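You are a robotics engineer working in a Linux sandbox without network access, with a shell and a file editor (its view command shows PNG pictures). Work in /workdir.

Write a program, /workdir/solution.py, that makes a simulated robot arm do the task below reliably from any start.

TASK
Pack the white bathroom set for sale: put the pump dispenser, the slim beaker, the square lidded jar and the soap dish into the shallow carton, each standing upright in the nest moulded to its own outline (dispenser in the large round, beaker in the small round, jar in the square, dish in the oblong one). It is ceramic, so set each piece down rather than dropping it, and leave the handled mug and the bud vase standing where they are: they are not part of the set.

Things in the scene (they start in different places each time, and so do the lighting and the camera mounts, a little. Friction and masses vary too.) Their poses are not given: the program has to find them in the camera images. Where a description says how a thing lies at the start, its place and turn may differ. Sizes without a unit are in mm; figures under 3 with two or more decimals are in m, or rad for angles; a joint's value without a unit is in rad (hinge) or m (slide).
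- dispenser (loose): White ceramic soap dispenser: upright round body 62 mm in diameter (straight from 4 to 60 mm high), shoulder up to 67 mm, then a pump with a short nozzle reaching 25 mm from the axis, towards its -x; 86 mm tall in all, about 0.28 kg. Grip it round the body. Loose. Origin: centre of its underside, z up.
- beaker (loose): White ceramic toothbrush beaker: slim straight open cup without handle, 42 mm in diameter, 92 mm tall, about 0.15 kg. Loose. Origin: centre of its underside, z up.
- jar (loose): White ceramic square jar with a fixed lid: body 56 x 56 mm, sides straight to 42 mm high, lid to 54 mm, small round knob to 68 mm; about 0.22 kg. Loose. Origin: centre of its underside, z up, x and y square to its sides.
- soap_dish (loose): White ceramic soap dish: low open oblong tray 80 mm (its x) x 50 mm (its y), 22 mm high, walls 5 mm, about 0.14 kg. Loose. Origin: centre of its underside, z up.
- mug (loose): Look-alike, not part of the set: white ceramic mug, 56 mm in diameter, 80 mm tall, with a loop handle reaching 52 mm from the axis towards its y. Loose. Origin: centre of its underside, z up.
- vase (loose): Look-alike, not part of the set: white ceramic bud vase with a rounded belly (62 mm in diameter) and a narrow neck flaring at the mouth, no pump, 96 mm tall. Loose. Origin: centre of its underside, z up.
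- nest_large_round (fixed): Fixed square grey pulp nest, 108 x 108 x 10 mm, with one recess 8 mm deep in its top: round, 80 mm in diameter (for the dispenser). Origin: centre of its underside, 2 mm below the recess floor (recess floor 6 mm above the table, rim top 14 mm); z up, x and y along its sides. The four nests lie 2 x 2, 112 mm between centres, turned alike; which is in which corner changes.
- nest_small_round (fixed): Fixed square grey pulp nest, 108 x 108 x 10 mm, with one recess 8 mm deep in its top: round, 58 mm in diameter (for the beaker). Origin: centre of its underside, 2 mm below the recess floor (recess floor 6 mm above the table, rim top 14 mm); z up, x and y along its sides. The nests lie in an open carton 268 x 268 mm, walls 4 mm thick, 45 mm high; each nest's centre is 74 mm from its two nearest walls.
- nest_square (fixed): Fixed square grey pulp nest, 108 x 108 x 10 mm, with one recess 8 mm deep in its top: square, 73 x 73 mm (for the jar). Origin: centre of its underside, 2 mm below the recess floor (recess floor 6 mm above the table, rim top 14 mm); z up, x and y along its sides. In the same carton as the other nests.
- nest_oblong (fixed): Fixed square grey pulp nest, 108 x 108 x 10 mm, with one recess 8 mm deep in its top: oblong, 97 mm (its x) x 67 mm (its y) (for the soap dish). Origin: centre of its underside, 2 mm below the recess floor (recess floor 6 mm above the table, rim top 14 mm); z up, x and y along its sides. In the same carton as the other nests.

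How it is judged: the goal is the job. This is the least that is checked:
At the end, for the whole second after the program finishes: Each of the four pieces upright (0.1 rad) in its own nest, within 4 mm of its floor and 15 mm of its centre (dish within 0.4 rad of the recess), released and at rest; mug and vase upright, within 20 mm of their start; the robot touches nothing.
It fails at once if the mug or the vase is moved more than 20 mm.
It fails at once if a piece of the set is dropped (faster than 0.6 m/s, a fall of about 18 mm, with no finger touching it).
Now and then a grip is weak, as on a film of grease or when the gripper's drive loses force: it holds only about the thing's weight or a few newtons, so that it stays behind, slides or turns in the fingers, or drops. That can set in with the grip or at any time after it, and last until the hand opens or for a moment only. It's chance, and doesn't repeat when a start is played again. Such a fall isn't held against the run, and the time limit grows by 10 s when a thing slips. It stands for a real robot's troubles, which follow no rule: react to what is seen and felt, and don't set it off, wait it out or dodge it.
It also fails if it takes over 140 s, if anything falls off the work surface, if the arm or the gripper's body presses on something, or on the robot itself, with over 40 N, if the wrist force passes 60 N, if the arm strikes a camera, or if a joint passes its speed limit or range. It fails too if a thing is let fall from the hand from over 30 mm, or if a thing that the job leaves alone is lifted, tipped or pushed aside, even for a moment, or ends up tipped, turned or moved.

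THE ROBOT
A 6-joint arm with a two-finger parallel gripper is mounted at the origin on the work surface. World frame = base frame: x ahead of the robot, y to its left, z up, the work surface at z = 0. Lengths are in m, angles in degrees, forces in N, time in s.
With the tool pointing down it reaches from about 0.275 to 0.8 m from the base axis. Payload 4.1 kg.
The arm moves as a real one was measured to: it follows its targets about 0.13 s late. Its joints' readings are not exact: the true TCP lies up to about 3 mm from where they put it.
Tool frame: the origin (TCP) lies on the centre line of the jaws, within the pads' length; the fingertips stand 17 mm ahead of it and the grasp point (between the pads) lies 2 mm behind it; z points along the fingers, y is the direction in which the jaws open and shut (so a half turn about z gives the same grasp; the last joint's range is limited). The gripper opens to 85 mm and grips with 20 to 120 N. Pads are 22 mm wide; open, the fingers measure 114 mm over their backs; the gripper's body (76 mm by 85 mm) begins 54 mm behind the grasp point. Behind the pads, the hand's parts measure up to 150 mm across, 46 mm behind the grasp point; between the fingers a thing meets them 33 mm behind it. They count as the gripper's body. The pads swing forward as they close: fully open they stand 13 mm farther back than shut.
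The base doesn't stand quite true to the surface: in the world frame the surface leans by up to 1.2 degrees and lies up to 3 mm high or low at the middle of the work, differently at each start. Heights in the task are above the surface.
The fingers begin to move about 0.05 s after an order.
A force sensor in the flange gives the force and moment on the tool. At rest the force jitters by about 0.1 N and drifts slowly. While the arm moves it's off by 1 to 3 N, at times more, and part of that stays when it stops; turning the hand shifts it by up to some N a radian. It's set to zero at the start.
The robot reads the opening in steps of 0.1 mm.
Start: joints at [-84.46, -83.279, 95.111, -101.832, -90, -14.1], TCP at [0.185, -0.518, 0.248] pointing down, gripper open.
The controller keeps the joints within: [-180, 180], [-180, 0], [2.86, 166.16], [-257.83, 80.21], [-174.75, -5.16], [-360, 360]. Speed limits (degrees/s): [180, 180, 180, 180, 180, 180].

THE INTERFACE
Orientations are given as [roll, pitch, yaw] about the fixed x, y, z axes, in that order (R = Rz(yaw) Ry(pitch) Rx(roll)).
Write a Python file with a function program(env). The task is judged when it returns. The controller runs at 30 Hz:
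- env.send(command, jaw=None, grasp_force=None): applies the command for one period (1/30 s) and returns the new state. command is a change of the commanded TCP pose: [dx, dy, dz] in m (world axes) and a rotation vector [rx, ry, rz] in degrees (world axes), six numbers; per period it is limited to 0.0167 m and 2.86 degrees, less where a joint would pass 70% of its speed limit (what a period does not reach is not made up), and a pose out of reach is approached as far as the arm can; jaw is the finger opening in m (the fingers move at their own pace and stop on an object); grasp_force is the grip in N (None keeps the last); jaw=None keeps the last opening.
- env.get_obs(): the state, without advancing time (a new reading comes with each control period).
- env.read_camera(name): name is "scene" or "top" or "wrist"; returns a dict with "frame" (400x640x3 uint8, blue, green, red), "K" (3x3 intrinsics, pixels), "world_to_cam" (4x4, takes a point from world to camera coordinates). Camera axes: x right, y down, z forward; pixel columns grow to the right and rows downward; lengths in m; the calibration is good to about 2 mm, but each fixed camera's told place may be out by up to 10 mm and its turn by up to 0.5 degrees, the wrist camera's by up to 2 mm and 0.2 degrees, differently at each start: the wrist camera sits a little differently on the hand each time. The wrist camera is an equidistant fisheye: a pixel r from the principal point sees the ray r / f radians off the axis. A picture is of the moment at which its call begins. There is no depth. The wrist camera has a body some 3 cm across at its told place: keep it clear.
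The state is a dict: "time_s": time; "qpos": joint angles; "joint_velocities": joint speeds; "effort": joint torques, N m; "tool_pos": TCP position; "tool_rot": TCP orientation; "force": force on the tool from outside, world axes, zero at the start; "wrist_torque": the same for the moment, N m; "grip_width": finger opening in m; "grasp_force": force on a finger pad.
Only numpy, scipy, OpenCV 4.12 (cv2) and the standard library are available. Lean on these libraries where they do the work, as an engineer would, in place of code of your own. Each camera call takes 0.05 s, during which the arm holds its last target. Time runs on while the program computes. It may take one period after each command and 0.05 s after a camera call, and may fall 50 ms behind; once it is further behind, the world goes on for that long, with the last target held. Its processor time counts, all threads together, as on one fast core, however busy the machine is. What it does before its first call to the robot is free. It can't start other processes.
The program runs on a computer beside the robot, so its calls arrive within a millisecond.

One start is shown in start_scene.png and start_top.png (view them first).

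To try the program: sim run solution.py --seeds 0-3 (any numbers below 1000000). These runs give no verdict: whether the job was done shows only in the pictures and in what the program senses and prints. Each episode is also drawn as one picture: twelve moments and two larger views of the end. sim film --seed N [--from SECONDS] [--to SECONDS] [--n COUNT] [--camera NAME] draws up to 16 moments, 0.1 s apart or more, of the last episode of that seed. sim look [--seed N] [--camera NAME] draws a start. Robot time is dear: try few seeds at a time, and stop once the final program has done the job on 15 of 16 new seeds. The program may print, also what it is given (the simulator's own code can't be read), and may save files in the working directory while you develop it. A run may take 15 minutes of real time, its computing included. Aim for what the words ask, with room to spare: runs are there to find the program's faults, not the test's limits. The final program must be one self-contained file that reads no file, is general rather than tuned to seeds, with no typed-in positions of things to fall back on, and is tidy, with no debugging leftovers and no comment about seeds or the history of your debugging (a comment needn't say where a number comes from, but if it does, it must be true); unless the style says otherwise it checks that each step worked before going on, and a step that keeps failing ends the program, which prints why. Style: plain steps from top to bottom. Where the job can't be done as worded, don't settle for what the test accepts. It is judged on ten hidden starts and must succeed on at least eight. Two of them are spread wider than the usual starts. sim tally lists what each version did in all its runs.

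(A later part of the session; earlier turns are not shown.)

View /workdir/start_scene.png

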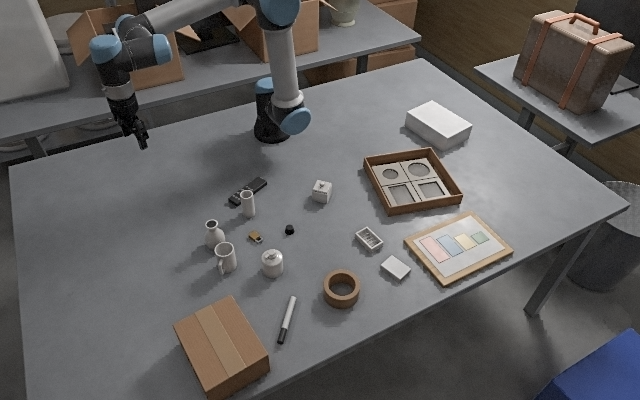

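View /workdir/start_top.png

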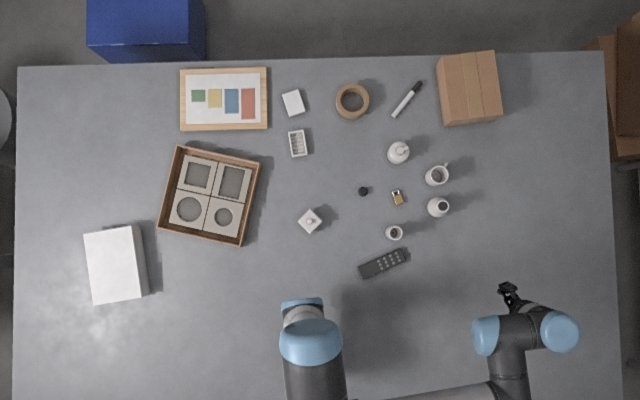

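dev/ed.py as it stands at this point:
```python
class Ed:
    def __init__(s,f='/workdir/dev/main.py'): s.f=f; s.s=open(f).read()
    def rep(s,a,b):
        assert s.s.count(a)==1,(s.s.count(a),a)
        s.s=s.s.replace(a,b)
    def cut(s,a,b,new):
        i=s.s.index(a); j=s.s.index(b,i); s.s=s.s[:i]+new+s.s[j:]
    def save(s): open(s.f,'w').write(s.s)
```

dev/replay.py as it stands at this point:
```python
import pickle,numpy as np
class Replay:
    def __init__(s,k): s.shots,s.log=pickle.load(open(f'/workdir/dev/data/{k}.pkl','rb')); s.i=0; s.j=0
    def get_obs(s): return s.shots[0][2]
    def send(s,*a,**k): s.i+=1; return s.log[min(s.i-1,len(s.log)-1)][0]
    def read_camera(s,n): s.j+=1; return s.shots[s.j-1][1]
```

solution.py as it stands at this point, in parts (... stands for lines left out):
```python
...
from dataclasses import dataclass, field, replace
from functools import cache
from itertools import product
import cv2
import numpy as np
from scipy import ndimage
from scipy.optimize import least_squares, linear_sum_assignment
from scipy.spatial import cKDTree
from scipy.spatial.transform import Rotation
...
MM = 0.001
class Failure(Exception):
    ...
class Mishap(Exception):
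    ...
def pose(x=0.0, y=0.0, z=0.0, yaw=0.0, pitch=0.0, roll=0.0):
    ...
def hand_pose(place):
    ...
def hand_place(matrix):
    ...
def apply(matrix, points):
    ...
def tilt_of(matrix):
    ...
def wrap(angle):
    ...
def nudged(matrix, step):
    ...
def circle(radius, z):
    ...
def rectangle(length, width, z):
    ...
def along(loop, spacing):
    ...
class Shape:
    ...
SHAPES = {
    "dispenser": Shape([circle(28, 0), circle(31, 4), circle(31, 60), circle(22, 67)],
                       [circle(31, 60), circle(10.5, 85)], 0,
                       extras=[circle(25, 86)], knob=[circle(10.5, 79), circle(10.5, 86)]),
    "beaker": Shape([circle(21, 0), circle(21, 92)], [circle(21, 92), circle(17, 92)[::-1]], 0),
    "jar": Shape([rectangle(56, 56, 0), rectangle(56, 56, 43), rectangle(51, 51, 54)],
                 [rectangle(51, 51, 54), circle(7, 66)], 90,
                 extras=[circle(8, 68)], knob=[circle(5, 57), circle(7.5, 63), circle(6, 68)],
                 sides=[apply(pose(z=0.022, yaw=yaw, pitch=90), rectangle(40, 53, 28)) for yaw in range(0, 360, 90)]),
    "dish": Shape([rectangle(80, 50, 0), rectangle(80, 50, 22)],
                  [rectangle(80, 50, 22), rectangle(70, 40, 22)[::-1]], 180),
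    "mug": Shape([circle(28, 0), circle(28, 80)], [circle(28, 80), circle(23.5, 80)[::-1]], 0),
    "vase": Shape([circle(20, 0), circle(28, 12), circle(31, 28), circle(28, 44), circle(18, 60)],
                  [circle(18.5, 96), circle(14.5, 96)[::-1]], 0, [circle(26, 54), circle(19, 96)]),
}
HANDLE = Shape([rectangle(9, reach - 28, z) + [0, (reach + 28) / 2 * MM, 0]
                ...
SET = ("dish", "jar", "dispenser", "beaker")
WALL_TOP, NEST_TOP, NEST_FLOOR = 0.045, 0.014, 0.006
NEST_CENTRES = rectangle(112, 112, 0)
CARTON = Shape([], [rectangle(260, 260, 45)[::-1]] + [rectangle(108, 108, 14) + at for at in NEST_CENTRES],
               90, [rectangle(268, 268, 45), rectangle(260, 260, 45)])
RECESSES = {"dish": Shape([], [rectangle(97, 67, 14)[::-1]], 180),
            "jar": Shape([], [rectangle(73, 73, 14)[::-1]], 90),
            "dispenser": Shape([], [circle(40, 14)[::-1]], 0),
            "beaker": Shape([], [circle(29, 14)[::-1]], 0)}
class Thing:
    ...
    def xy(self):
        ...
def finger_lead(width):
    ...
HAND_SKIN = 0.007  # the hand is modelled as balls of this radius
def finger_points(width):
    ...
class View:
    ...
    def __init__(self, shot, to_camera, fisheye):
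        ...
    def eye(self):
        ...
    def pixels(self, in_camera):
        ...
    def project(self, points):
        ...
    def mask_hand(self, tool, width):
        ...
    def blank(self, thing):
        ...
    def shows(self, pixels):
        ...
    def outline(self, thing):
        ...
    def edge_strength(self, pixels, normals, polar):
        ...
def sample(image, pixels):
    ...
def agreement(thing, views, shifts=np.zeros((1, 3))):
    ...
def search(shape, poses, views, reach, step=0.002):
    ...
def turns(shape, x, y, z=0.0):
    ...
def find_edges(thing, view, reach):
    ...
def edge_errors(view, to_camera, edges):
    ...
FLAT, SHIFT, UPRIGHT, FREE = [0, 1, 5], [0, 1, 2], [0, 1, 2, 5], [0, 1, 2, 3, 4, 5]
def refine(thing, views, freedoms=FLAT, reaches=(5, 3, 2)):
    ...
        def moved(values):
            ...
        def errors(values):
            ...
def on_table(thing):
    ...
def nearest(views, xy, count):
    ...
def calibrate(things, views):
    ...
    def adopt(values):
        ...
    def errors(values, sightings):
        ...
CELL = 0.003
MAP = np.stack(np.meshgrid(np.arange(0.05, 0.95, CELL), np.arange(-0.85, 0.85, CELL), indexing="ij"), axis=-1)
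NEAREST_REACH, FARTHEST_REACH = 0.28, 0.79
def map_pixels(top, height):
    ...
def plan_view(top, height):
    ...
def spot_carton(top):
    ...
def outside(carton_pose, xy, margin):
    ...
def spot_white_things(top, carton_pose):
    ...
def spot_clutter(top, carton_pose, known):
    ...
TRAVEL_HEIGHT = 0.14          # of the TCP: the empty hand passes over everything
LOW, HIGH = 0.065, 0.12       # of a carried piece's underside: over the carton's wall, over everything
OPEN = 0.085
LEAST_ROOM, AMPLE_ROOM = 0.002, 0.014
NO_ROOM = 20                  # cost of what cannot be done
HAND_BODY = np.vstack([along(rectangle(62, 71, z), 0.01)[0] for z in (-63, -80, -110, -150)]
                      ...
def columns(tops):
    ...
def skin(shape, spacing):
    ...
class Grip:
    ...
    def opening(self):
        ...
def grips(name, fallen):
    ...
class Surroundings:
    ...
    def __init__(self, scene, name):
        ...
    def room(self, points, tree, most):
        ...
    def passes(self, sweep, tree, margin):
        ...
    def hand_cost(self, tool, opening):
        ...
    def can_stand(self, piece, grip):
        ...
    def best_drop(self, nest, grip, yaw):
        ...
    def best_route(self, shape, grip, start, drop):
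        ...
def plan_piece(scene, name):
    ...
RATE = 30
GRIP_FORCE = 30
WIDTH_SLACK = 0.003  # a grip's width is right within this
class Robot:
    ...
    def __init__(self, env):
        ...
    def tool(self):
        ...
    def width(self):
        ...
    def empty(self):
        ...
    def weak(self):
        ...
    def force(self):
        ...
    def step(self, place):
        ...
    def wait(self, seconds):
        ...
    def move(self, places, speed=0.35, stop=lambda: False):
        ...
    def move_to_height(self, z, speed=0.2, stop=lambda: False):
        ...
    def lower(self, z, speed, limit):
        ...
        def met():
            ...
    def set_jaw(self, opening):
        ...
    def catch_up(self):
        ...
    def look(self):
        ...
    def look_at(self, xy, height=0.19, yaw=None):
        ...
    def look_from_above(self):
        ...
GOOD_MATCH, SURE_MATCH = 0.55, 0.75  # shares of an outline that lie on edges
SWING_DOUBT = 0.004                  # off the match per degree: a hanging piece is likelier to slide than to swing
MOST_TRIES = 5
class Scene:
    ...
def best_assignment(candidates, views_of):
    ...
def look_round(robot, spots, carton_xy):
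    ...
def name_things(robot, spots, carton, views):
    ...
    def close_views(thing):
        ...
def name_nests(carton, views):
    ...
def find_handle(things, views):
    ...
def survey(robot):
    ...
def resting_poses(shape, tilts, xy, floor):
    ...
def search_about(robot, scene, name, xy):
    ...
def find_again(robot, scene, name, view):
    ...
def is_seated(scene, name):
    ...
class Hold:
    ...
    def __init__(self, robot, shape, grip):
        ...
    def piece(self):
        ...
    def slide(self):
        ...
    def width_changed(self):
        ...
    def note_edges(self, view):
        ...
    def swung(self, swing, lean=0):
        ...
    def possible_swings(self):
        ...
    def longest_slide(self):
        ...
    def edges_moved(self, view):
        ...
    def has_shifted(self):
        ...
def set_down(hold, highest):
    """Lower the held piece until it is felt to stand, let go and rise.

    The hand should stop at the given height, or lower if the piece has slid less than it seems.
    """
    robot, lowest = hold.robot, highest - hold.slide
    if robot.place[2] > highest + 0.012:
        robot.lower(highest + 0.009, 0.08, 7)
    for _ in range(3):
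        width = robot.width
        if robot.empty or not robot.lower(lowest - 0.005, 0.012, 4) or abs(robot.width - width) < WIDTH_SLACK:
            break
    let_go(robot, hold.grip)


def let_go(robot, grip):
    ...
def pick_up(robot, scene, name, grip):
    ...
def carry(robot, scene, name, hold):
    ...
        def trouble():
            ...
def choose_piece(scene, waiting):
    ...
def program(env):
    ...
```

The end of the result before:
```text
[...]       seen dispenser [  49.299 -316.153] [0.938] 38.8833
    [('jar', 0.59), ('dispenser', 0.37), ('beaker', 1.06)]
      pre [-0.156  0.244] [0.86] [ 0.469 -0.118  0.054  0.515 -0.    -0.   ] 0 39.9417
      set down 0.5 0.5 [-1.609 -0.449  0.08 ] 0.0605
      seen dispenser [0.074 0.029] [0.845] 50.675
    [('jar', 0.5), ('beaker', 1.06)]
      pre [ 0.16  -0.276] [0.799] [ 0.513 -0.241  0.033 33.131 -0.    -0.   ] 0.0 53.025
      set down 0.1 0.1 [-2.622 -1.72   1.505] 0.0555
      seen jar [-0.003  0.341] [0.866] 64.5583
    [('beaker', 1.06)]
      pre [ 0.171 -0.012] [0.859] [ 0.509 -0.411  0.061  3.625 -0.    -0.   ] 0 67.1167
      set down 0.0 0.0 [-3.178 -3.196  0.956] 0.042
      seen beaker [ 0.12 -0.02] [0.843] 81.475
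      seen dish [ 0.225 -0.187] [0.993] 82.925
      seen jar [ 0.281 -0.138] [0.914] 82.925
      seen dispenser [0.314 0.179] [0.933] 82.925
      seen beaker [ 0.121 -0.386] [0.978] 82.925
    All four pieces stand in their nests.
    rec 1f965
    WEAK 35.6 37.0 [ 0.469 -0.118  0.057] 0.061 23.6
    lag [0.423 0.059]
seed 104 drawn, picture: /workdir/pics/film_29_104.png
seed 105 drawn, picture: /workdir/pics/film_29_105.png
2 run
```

```bash
cd /workdir; sed -n '1,325p' solution.py
```

```bash
cd /workdir; sed -n '625,705p;1010,1100p' solution.py; grep -n -i -e seed -e DEV -e 'open(' solution.py
```

```text
"""Pack the white bathroom set into its carton.

The overhead camera says roughly where things are. The wrist camera names and measures them by
fitting their known outlines to the edges in its pictures. Each piece is then gripped where the
hand has most room, carried low and set down by feel.

Poses are 4 x 4 matrices in the table's frame, which is measured during the first look round.
Shapes are written in mm, all else is in m, degrees, N and s.
"""
from dataclasses import dataclass, field, replace
from functools import cache
from itertools import product

import cv2
import numpy as np
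from scipy import ndimage
from scipy.optimize import least_squares, linear_sum_assignment
from scipy.spatial import cKDTree
from scipy.spatial.transform import Rotation

cv2.setNumThreads(1)
MM = 0.001


class Failure(Exception):
    """A step that cannot be done; the text says why."""


class Mishap(Exception):
    """A step that went wrong but can be tried again; the hand is empty and up."""


# ---------------------------------------------------------------- geometry

def pose(x=0.0, y=0.0, z=0.0, yaw=0.0, pitch=0.0, roll=0.0):
    matrix = np.eye(4)
    matrix[:3, :3] = Rotation.from_euler("xyz", [roll, pitch, yaw], degrees=True).as_matrix()
    matrix[:3, 3] = x, y, z
    return matrix


def hand_pose(place):
    """The tool's pose at a place [x, y, z, yaw, pitch, roll]; with no pitch or roll it points down."""
    return pose(*place[:5], place[5] + 180)


def hand_place(matrix):
    (xx, _, _), (yx, _, _), (zx, zy, zz) = matrix[:3, :3]
    return np.r_[matrix[:3, 3], np.degrees(np.arctan2([yx, -zx, -zy], [xx, np.hypot(xx, yx), -zz]))]


def apply(matrix, points):
    return points @ matrix[:3, :3].T + matrix[:3, 3]


def tilt_of(matrix):
    return np.degrees(np.arccos(np.clip(matrix[2, 2], -1, 1)))


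def wrap(angle):
    return (angle + 180) % 360 - 180


def nudged(matrix, step):
    """The pose shifted by step[:3] (mm) and turned about its origin by step[3:] (degrees)."""
    moved = matrix.copy()
    moved[:3, :3] = Rotation.from_rotvec(step[3:], degrees=True).as_matrix() @ matrix[:3, :3]
    moved[:3, 3] += np.asarray(step[:3]) * MM
    return moved


def circle(radius, z):
    angle = np.linspace(0, 2 * np.pi, 32, endpoint=False)
    return np.c_[radius * np.cos(angle), radius * np.sin(angle), np.full(32, z)] * MM


def rectangle(length, width, z):
    corners = np.array([[1, -1], [1, 1], [-1, 1], [-1, -1]]) * [length / 2, width / 2]
    return np.c_[corners, np.full(4, z)] * MM


def along(loop, spacing):
    """Evenly spaced points on a closed loop, and the loop's direction at each."""
    sides = np.roll(loop, -1, axis=0) - loop
    lengths = np.linalg.norm(sides, axis=1) + 1e-9
    ends = np.cumsum(lengths)
    count = max(14, round(ends[-1] / spacing))
    distance = (np.arange(count) + 0.5) * ends[-1] / count
    side = np.searchsorted(ends, distance)
    direction = sides[side] / lengths[side, None]
    return loop[side] + direction * (distance - ends[side] + lengths[side])[:, None], direction


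# ---------------------------------------------------------------- shapes

@dataclass
class Shape:
    body: list      # level sections of the convex main body, from the bottom up
    rims: list      # edges seen from above, each running with its brighter side on the left
    symmetry: int   # turn after which it looks the same; 0 if it is round
    extras: list = field(default_factory=list)  # sections of what else the hand must keep clear of
    knob: list = field(default_factory=list)    # sections of a small part that shows which end is the top
    sides: list = field(default_factory=list)   # flat faces that are uppermost when it has fallen over


SHAPES = {
    "dispenser": Shape([circle(28, 0), circle(31, 4), circle(31, 60), circle(22, 67)],
                       [circle(31, 60), circle(10.5, 85)], 0,
                       extras=[circle(25, 86)], knob=[circle(10.5, 79), circle(10.5, 86)]),
    "beaker": Shape([circle(21, 0), circle(21, 92)], [circle(21, 92), circle(17, 92)[::-1]], 0),
    "jar": Shape([rectangle(56, 56, 0), rectangle(56, 56, 43), rectangle(51, 51, 54)],
                 [rectangle(51, 51, 54), circle(7, 66)], 90,
                 extras=[circle(8, 68)], knob=[circle(5, 57), circle(7.5, 63), circle(6, 68)],
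                 sides=[apply(pose(z=0.022, yaw=yaw, pitch=90), rectangle(40, 53, 28)) for yaw in range(0, 360, 90)]),
    "dish": Shape([rectangle(80, 50, 0), rectangle(80, 50, 22)],
                  [rectangle(80, 50, 22), rectangle(70, 40, 22)[::-1]], 180),
    "mug": Shape([circle(28, 0), circle(28, 80)], [circle(28, 80), circle(23.5, 80)[::-1]], 0),
    "vase": Shape([circle(20, 0), circle(28, 12), circle(31, 28), circle(28, 44), circle(18, 60)],
                  [circle(18.5, 96), circle(14.5, 96)[::-1]], 0, [circle(26, 54), circle(19, 96)]),
}
HANDLE = Shape([rectangle(9, reach - 28, z) + [0, (reach + 28) / 2 * MM, 0]
                for reach, z in ((42, 14), (52, 28), (52, 54), (42, 68))], [], 360)
SET = ("dish", "jar", "dispenser", "beaker")

WALL_TOP, NEST_TOP, NEST_FLOOR = 0.045, 0.014, 0.006
NEST_CENTRES = rectangle(112, 112, 0)
CARTON = Shape([], [rectangle(260, 260, 45)[::-1]] + [rectangle(108, 108, 14) + at for at in NEST_CENTRES],
               90, [rectangle(268, 268, 45), rectangle(260, 260, 45)])
RECESSES = {"dish": Shape([], [rectangle(97, 67, 14)[::-1]], 180),
            "jar": Shape([], [rectangle(73, 73, 14)[::-1]], 90),
            "dispenser": Shape([], [circle(40, 14)[::-1]], 0),
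            "beaker": Shape([], [circle(29, 14)[::-1]], 0)}


@dataclass
class Thing:
    shape: Shape
    pose: np.ndarray

    @property
    def xy(self):
        return self.pose[:2, 3]


def finger_lead(width):
    """How far the fingertips stand ahead of the TCP: the pads swing forward as they close."""
    return np.sqrt(0.0575 ** 2 - (width / 2 - 0.0057) ** 2) - 0.040


HAND_SKIN = 0.007  # the hand is modelled as balls of this radius


def finger_points(width):
    """Ball centres of both fingers and their links, in the tool frame."""
    half, tip = width / 2 / MM, finger_lead(width) / MM
    heel, knuckle = (half + 7, tip - 37), (half + 26, tip - 51)
    links = [((half + 7, tip - 6), heel, 5), (heel, knuckle, 7), (knuckle, (65, -80), 7),
             ((half + 7, tip - 44), (13, -84), 13)]
    points = [(x, side * y, z) for start, end, half_x in links for y, z in np.linspace(start, end, 8)
              for x in (-half_x, 0, half_x) for side in (-1, 1)]
    return np.array(points) * MM


# ---------------------------------------------------------------- seeing

class View:
    """One picture, with the way from the table's frame to its pixels."""

    def __init__(self, shot, to_camera, fisheye):
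        self.frame, self.K, self.to_camera, self.fisheye = shot["frame"], shot["K"], to_camera, fisheye
        grey = cv2.GaussianBlur(cv2.cvtColor(self.frame, cv2.COLOR_BGR2GRAY).astype(np.float32), (0, 0), 0.9)
        self.gradient = np.dstack([cv2.Sobel(grey, -1, 1, 0), cv2.Sobel(grey, -1, 0, 1)]) / 8
        self.free = np.ones(grey.shape, np.uint8)

    @property
    def eye(self):
        return np.linalg.inv(self.to_camera)[:3, 3]

    def pixels(self, in_camera):
        xy, z = in_camera[..., :2], in_camera[..., 2:]
        if self.fisheye:
            off_axis = np.hypot(xy[..., :1], xy[..., 1:]) + 1e-9
            return self.K[:2, 2] + self.K[0, 0] * xy * np.arctan2(off_axis, z) / off_axis
        return self.K[:2, 2] + self.K[0, 0] * xy / z

    def project(self, points):
        return self.pixels(apply(self.to_camera, points))

    def mask_hand(self, tool, width):
        points = apply(tool, finger_points(width))
        radii = self.K[0, 0] * HAND_SKIN / np.linalg.norm(points - self.eye, axis=1)
        for centre, radius in zip(self.project(points), radii):
            cv2.circle(self.free, (int(centre[0]), int(centre[1])), int(radius) + 6, 0, -1)
        self.free[int(0.8 * len(self.free)):] = 0  # the palm
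        self.gradient *= self.free[..., None]

    def blank(self, thing):
        """Wipe out the edges of a thing that is already known. Returns where the picture is left whole."""
        corners = self.project(apply(thing.pose, np.vstack(thing.shape.body + thing.shape.extras)))
        hull = cv2.convexHull(corners.round().astype(np.int32))
        whole = cv2.polylines(cv2.fillConvexPoly(np.ones_like(self.free), hull, 0), [hull], True, 0, 5)
        self.gradient *= whole[..., None]
        return whole

    def shows(self, pixels):
        return sample(self.free, pixels[None])[0] > 0

    def outline(self, thing):
        """The thing's visible edges: points in its own frame, pixels, normals, known polarity."""
        eye = apply(np.linalg.inv(thing.pose), self.eye)
        loops = [(rim, True) for rim in thing.shape.rims if eye[2] > rim[0, 2] + 0.03 and thing.pose[2, 2] > 0.4]
        for side in thing.shape.sides:
            normal = np.cross(side[1] - side[0], side[2] - side[1])
            if thing.pose[2, :3] @ normal > 0.8 * np.linalg.norm(normal):
                loops.append((side, True))
        for sections in (thing.shape.body, thing.shape.knob if thing.pose[2, 2] < 0.7 else []):
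            if sections:
                corners = np.vstack(sections)
                flat = self.project(apply(thing.pose, corners)).astype(np.float32)
                loops.append((corners[cv2.convexHull(flat, returnPoints=False)[:, 0]], False))
        parts = [along(loop, 0.005) for loop, _ in loops]
        points, directions = (np.vstack(part) for part in zip(*parts))
        polar = np.concatenate([np.full(len(part[0]), known) for part, (_, known) in zip(parts, loops)])
        pixels = self.project(apply(thing.pose, points))
        tangent = self.project(apply(thing.pose, points + directions * MM)) - pixels
        normals = tangent[:, ::-1] * [1, -1] / (np.linalg.norm(tangent, axis=1, keepdims=True) + 1e-9)
        keep = self.shows(pixels)
        return points[keep], pixels[keep], normals[keep], polar[keep]

    def edge_strength(self, pixels, normals, polar):
        """Brightness step across the normals at pixels (rows x points x 2), less that along them."""
        gradient = sample(self.gradient, pixels)
        across = gradient[..., 0] * normals[:, 0] + gradient[..., 1] * normals[:, 1]
        lengthwise = gradient[..., 0] * normals[:, 1] - gradient[..., 1] * normals[:, 0]
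        return np.maximum(np.where(polar, across, np.abs(across)) - np.abs(lengthwise), 0)


def sample(image, pixels):
    return cv2.remap(image, pixels.astype(np.float32), None, cv2.INTER_LINEAR)


def agreement(thing, views, shifts=np.zeros((1, 3))):
    """The share of the thing's outline that lies on edges in the views, for each shift of it."""
    total, count = np.zeros(len(shifts)), 0
    for view in views:
        points, _, normals, polar = view.outline(thing)
        if len(points):
            pixels = view.project(apply(thing.pose, points) + shifts[:, None])
            total += np.tanh(view.edge_strength(pixels, normals, polar) / 4).sum(axis=1)
            count += len(points)
    return total / max(count, 40)


def search(shape, poses, views, reach, step=0.002):
    """The best match among the given poses, each shifted over the table by up to reach."""
    ticks = np.arange(-reach, reach + step / 2, step)
    shifts = np.array([(x, y, 0) for x in ticks for y in ticks])
    scores = np.array([agreement(Thing(shape, start), views, shifts) for start in poses])
    which, shift = np.unravel_index(scores.argmax(), scores.shape)
    return Thing(shape, pose(*shifts[shift]) @ poses[which])


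def turns(shape, x, y, z=0.0):
    return [pose(x, y, z, yaw) for yaw in range(0, max(shape.symmetry, 1), 9)]


def find_edges(thing, view, reach):
    """Outline points, the edge found within reach pixels of each, and its weighted normal."""
    points, pixels, normals, polar = view.outline(thing)
    if not len(points):
        return points, pixels, normals
    offsets = np.arange(-reach, reach + 0.1, 0.25)
    strength = view.edge_strength(pixels + offsets[:, None, None] * normals, normals, polar)
    peaks = np.zeros_like(strength)
    peaks[1:-1] = strength[1:-1] * ((strength[1:-1] >= strength[:-2]) & (strength[1:-1] >= strength[2:]))
    best = (np.sqrt(peaks) * np.exp(-(offsets[:, None] / reach) ** 2)).argmax(axis=0)
    weight = np.tanh(peaks[best, np.arange(len(points))] / 6) * np.where(polar, 1, 0.6)
    return points, pixels + offsets[best, None] * normals, normals * weight[:, None]


def edge_errors(view, to_camera, edges):
    points, found, normals = edges
    return ((view.pixels(apply(to_camera, points)) - found) * normals).sum(axis=1)


# Which of x, y, z and the three turns a fit may change.
FLAT, SHIFT, UPRIGHT, FREE = [0, 1, 5], [0, 1, 2], [0, 1, 2, 5], [0, 1, 2, 3, 4, 5]


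def refine(thing, views, freedoms=FLAT, reaches=(5, 3, 2)):
    """The thing with its outline pulled onto the nearest edges in the views."""
    for reach in reaches:
        edges = [find_edges(thing, view, reach) for view in views]

        def moved(values):
            step = np.zeros(6)
            step[freedoms] = values
            return nudged(thing.pose, step)

        def errors(values):
            at = moved(values)
            return np.concatenate([edge_errors(view, view.to_camera @ at, found)
                                   for view, found in zip(views, edges)] + [values / 10])

        fit = least_squares(errors, np.zeros(len(freedoms)), loss="soft_l1", f_scale=0.4, max_nfev=6)
        thing = replace(thing, pose=moved(fit.x))
    return thing


def on_table(thing):
    return replace(thing, pose=pose(z=-thing.pose[2, 3]) @ thing.pose)


def nearest(views, xy, count):
    return sorted(views, key=lambda view: np.linalg.norm(view.eye[:2] - xy))[:count]


def calibrate(things, views):
    """Fit the things' places, the table's height and lean and the wrist camera's seat together.

    Updates things and views; returns the corrections to the camera and to the table's frame.
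    """
    centre = pose(*np.mean([thing.xy for thing in things], axis=0))
    starts, told = [on_table(thing).pose for thing in things], [view.to_camera for view in views]
    spread = np.r_[1, 1, 0.1, 0.1, 0.1, 10, 2, 2, np.full(3 * len(things), 20)]  # mm and degrees
```

```text

    @property
    def force(self):
        return np.array(self.state["force"])

    def step(self, place):
        wanted = self.table @ hand_pose(place)
        shift = wanted[:3, 3] - self.target[:3, 3]
        turn = Rotation.from_matrix(wanted[:3, :3] @ self.target[:3, :3].T).as_rotvec(degrees=True)
        share = 1 / max(1, np.linalg.norm(shift) / 0.016, np.linalg.norm(turn) / 2.8)
        self.state = self.env.send(np.r_[shift, turn] * share, jaw=self.jaw, grasp_force=GRIP_FORCE)
        self.target, self.place = nudged(self.target, np.r_[shift / MM, turn] * share), np.array(place, float)

    def wait(self, seconds):
        for _ in range(round(seconds * RATE)):
            self.step(self.place)

    def move(self, places, speed=0.35, stop=lambda: False):
        """Go smoothly through the places, at this top speed. False if stop() cut it short."""
        path = np.vstack([self.place, places])
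        legs = np.diff(path, axis=0)
        times = np.hypot(np.linalg.norm(legs[:, :3], axis=1) / speed, np.linalg.norm(legs[:, 3:], axis=1) / 75)
        times = np.r_[0, np.cumsum(times + 1e-6)]
        ramp = min(0.4, 2 * np.sqrt(times[-1]) * 0.4)
        clock = np.arange(0.5, (times[-1] + ramp) * RATE + 1) / RATE
        pace = np.clip(np.minimum(clock, clock[-1] + clock[0] - clock) / ramp, 0, 1)
        for progress in np.cumsum(pace) / pace.sum() * times[-1]:
            self.step([np.interp(progress, times, column) for column in path.T])
            if stop():
                return False
        return True

    def move_to_height(self, z, speed=0.2, stop=lambda: False):
        return self.move(np.r_[self.place[:2], z, self.place[3:]], speed, stop)

    def lower(self, z, speed, limit):
        """Go straight down to z. True if it halted: on a force above limit, or as the fingers lost their hold."""
        rest, width = self.force, self.width

        def met():
            push = self.force - rest
            return push[2] > limit or np.linalg.norm(push) > limit + 6 or abs(self.width - width) > WIDTH_SLACK

        if self.move_to_height(z, speed, met):
            for _ in range(6):
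                if met():
                    break
                self.step(self.place)
            else:
                return False
        self.step(np.r_[self.place[:2], self.tool[2, 3], self.place[3:]])
        self.wait(0.15)
        return True

    def set_jaw(self, opening):
        """Open or close the fingers and wait until they stand still."""
        self.jaw = opening
        self.wait(0.15)
        for _ in range(2 * RATE):
            before = self.width
            self.wait(0.07)
            if abs(self.width - before) < 0.00025:
                break

    def catch_up(self):
        """The controller drops what a period cannot reach: make it up if the arm rests off its target."""
        error = np.linalg.inv(self.target) @ self.table @ self.tool
        turn = np.degrees(Rotation.from_matrix(error[:3, :3]).magnitude())
        if np.linalg.norm(error[:3, 3]) > 0.002 or turn > 0.7:
            self.wait(0.3)
            self.target = self.table @ self.tool
            self.wait(0.5)

    def look(self):
        """A wrist picture, taken once the arm has come to rest."""
        self.wait(0.27)
        self.catch_up()
        shot = self.env.read_camera("wrist")
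        view = View(shot, self.camera_seat @ shot["world_to_cam"] @ self.table, fisheye=True)
        view.mask_hand(self.tool, self.width)
        return view
        set_down(hold, place[2] + hold.slide)
        raise Mishap("the grip was weak as it was lifted")
    return hold


def carry(robot, scene, name, hold):
    """Take the held piece to above its nest. Returns the height at which the hand should set it down.

    If the grip gives way over clear table, the piece is put down there to be gripped afresh;
    elsewhere it goes on, with allowance for its shift in the fingers.
    """
    nest, around = scene.nests[name], Surroundings(scene, name)
    for attempt in range(5):
        _, drop = around.best_drop(nest, hold.grip, robot.place[3])
        _, route = around.best_route(hold.shape, hold.grip, robot.place, drop)
        rest, was_weak = robot.force, robot.weak

        def trouble():
            return hold.width_changed or robot.weak > was_weak or np.linalg.norm(robot.force - rest) > 20

        arrived = True
        if np.abs(route[0, 4:] - robot.place[4:]).max() > 35:  # a fallen piece is turned upright above all else
            arrived = (robot.move_to_height(0.19, 0.12, trouble)
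                       and robot.move(np.r_[route[0, :2], 0.19, route[0, 3:]], 0.12, trouble))
        arrived = arrived and robot.move_to_height(route[0, 2], 0.12, trouble) and robot.move(route, 0.2, trouble)
        if not arrived:
            robot.set_jaw(0.0)  # let the fingers settle
        shifted = hold.has_shifted()
        if arrived and not robot.empty and (not shifted or attempt >= 2):
            scene.things[name] = Thing(hold.shape, hand_pose(drop) @ np.linalg.inv(hold.grip.tool))
            return drop[2]

        scene.things[name] = below = on_table(hold.piece)
        if robot.empty:
            let_go(robot, hold.grip)
            raise Mishap("it slipped out of the fingers")
        if (shifted or robot.weak) and around.can_stand(below, hold.grip):
            set_down(hold, (below.pose @ hold.grip.tool)[2, 3])
            raise Mishap("the grip gave way as it was carried")
    raise Failure(f"the {name} keeps shifting in the fingers on the way to its nest")


def choose_piece(scene, waiting):
    """The piece to pack next and the grip for it: one astray in the carton, else the easiest, low ones first."""
    options = []
    for name in waiting:
        cost, grip = plan_piece(scene, name)
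        if grip is not None:
            unpacked = outside(scene.carton.pose, scene.things[name].xy, 0)
            options.append(((unpacked, cost + 0.1 * SET.index(name)), name, grip))
    if not options:
        raise Failure(f"the hand has no safe way to grip the {' or the '.join(waiting)}")
    return min(options, key=lambda option: option[0])[1:]


def program(env):
    robot = Robot(env)
    try:
        # 1. Find the pieces, the look-alikes and the nests.
        scene = survey(robot)

        waiting, tries = list(SET), dict.fromkeys(SET, 0)
        while waiting:
            # 2. Choose a piece and a grip.
            name, grip = choose_piece(scene, waiting)
            tries[name] += 1
            if tries[name] > MOST_TRIES:
                raise Failure(f"the {name} is not in its nest after {MOST_TRIES} tries")

            # 3. Pick it up, carry it to its nest and set it down.
            try:
                hold = pick_up(robot, scene, name, grip)
                height = carry(robot, scene, name, hold)
                set_down(hold, height)
                view = robot.look()
            except Mishap as mishap:
                print(f"The {name} needs another try: {mishap}.")
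                view = robot.look_at(scene.things[name].xy)

            # 4. See where it is now. When all four seem packed, look them all over once more.
            find_again(robot, scene, name, view)
            if all(is_seated(scene, name) for name in SET):
                view = robot.look_at(scene.carton.xy - [0.02, 0], 0.24, 0)
                for name in SET:
                    find_again(robot, scene, name, view)
            waiting = [name for name in SET if not is_seated(scene, name)]
        print("All four pieces stand in their nests.")
    except Failure as failure:
        print(f"Stopped: {failure}.")
```

```bash
cd /workdir; python3 - <<'E'
import sys; sys.path.insert(0,'/workdir/dev')
from ed import Ed
e=Ed()
e.rep('WALL_TOP, NEST_TOP, NEST_FLOOR = 0.045, 0.014, 0.006','NEST_TOP, NEST_FLOOR = 0.014, 0.006')
e.rep('''def turns(shape, x, y, z=0.0):
    return [pose(x, y, z, yaw)''','''def turns(shape, x, y):
    return [pose(x, y, 0, yaw)''')
e.rep('''def hand_place(matrix):
''','''def hand_place(matrix):
    """The inverse of hand_pose."""
''')
e.rep('2 * np.sqrt(times[-1]) * 0.4','0.8 * np.sqrt(times[-1])')
e.rep('''    def lower(self, z, speed, limit):
        """Go straight down to z. True if it halted: on a force above limit, or as the fingers lost their hold."""
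''','''    def lower(self, z, speed, limit, stop=lambda: False):
        """Go straight down to z. True if it halted: on a force above limit, a change of width or stop()."""
''')
e.rep('''            return push[2] > limit or np.linalg.norm(push) > limit + 6 or abs(self.width - width) > WIDTH_SLACK
''','''            pushed = push[2] > limit or np.linalg.norm(push) > limit + 6
            return pushed or abs(self.width - width) > WIDTH_SLACK or stop()
''')
e.rep('''        robot.lower(highest + 0.009, 0.08, 7)
''','''        robot.lower(highest + 0.009, 0.08, 7, stop=lambda: robot.weak)  # fast only while the grip is sound
''')
e.rep('''            unpacked = outside(''','''            beside_carton = outside(''')
e.rep('((unpacked, cost','((beside_carton, cost')
e.rep('Shapes are written in mm, all else is in m, degrees, N and s.','Shapes are written in mm; unless noted, all else is in m, degrees, N and s.')
e.save()
E
grep -v '#DEV' dev/main.py > solution.py; sim run solution.py --seeds 1000-1003
```

```text
seed 1000: ran (74.43 s, 3.63 s of it while the program computed)
  peaks (forces smoothed over 0.04 s; joint_speed as a share of its limit): {'wrist_N': 14.03, 'joint_speed': 0.43}
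  printed:
    All four pieces stand in their nests.
seed 1001: ran (78.34 s, 4.72 s of it while the program computed)
  peaks (forces smoothed over 0.04 s; joint_speed as a share of its limit): {'wrist_N': 11.71, 'joint_speed': 0.43}
  printed:
    All four pieces stand in their nests.
seed 1002: ran (76.13 s, 4.32 s of it while the program computed)
  peaks (forces smoothed over 0.04 s; joint_speed as a share of its limit): {'wrist_N': 12.46, 'joint_speed': 0.43}
  printed:
    All four pieces stand in their nests.
seed 1003: ran (83.28 s, 5.45 s of it while the program computed)
  peaks (forces smoothed over 0.04 s; joint_speed as a share of its limit): {'wrist_N': 13.66, 'joint_speed': 0.42}
  printed:
    All four pieces stand in their nests.
seed 1000 drawn, picture: /workdir/pics/film_33_1000.png
seed 1001 drawn, picture: /workdir/pics/film_33_1001.png
seed 1002 drawn, picture: /workdir/pics/film_33_1002.png
seed 1003 drawn, picture: /workdir/pics/film_33_1003.png
4 run
```

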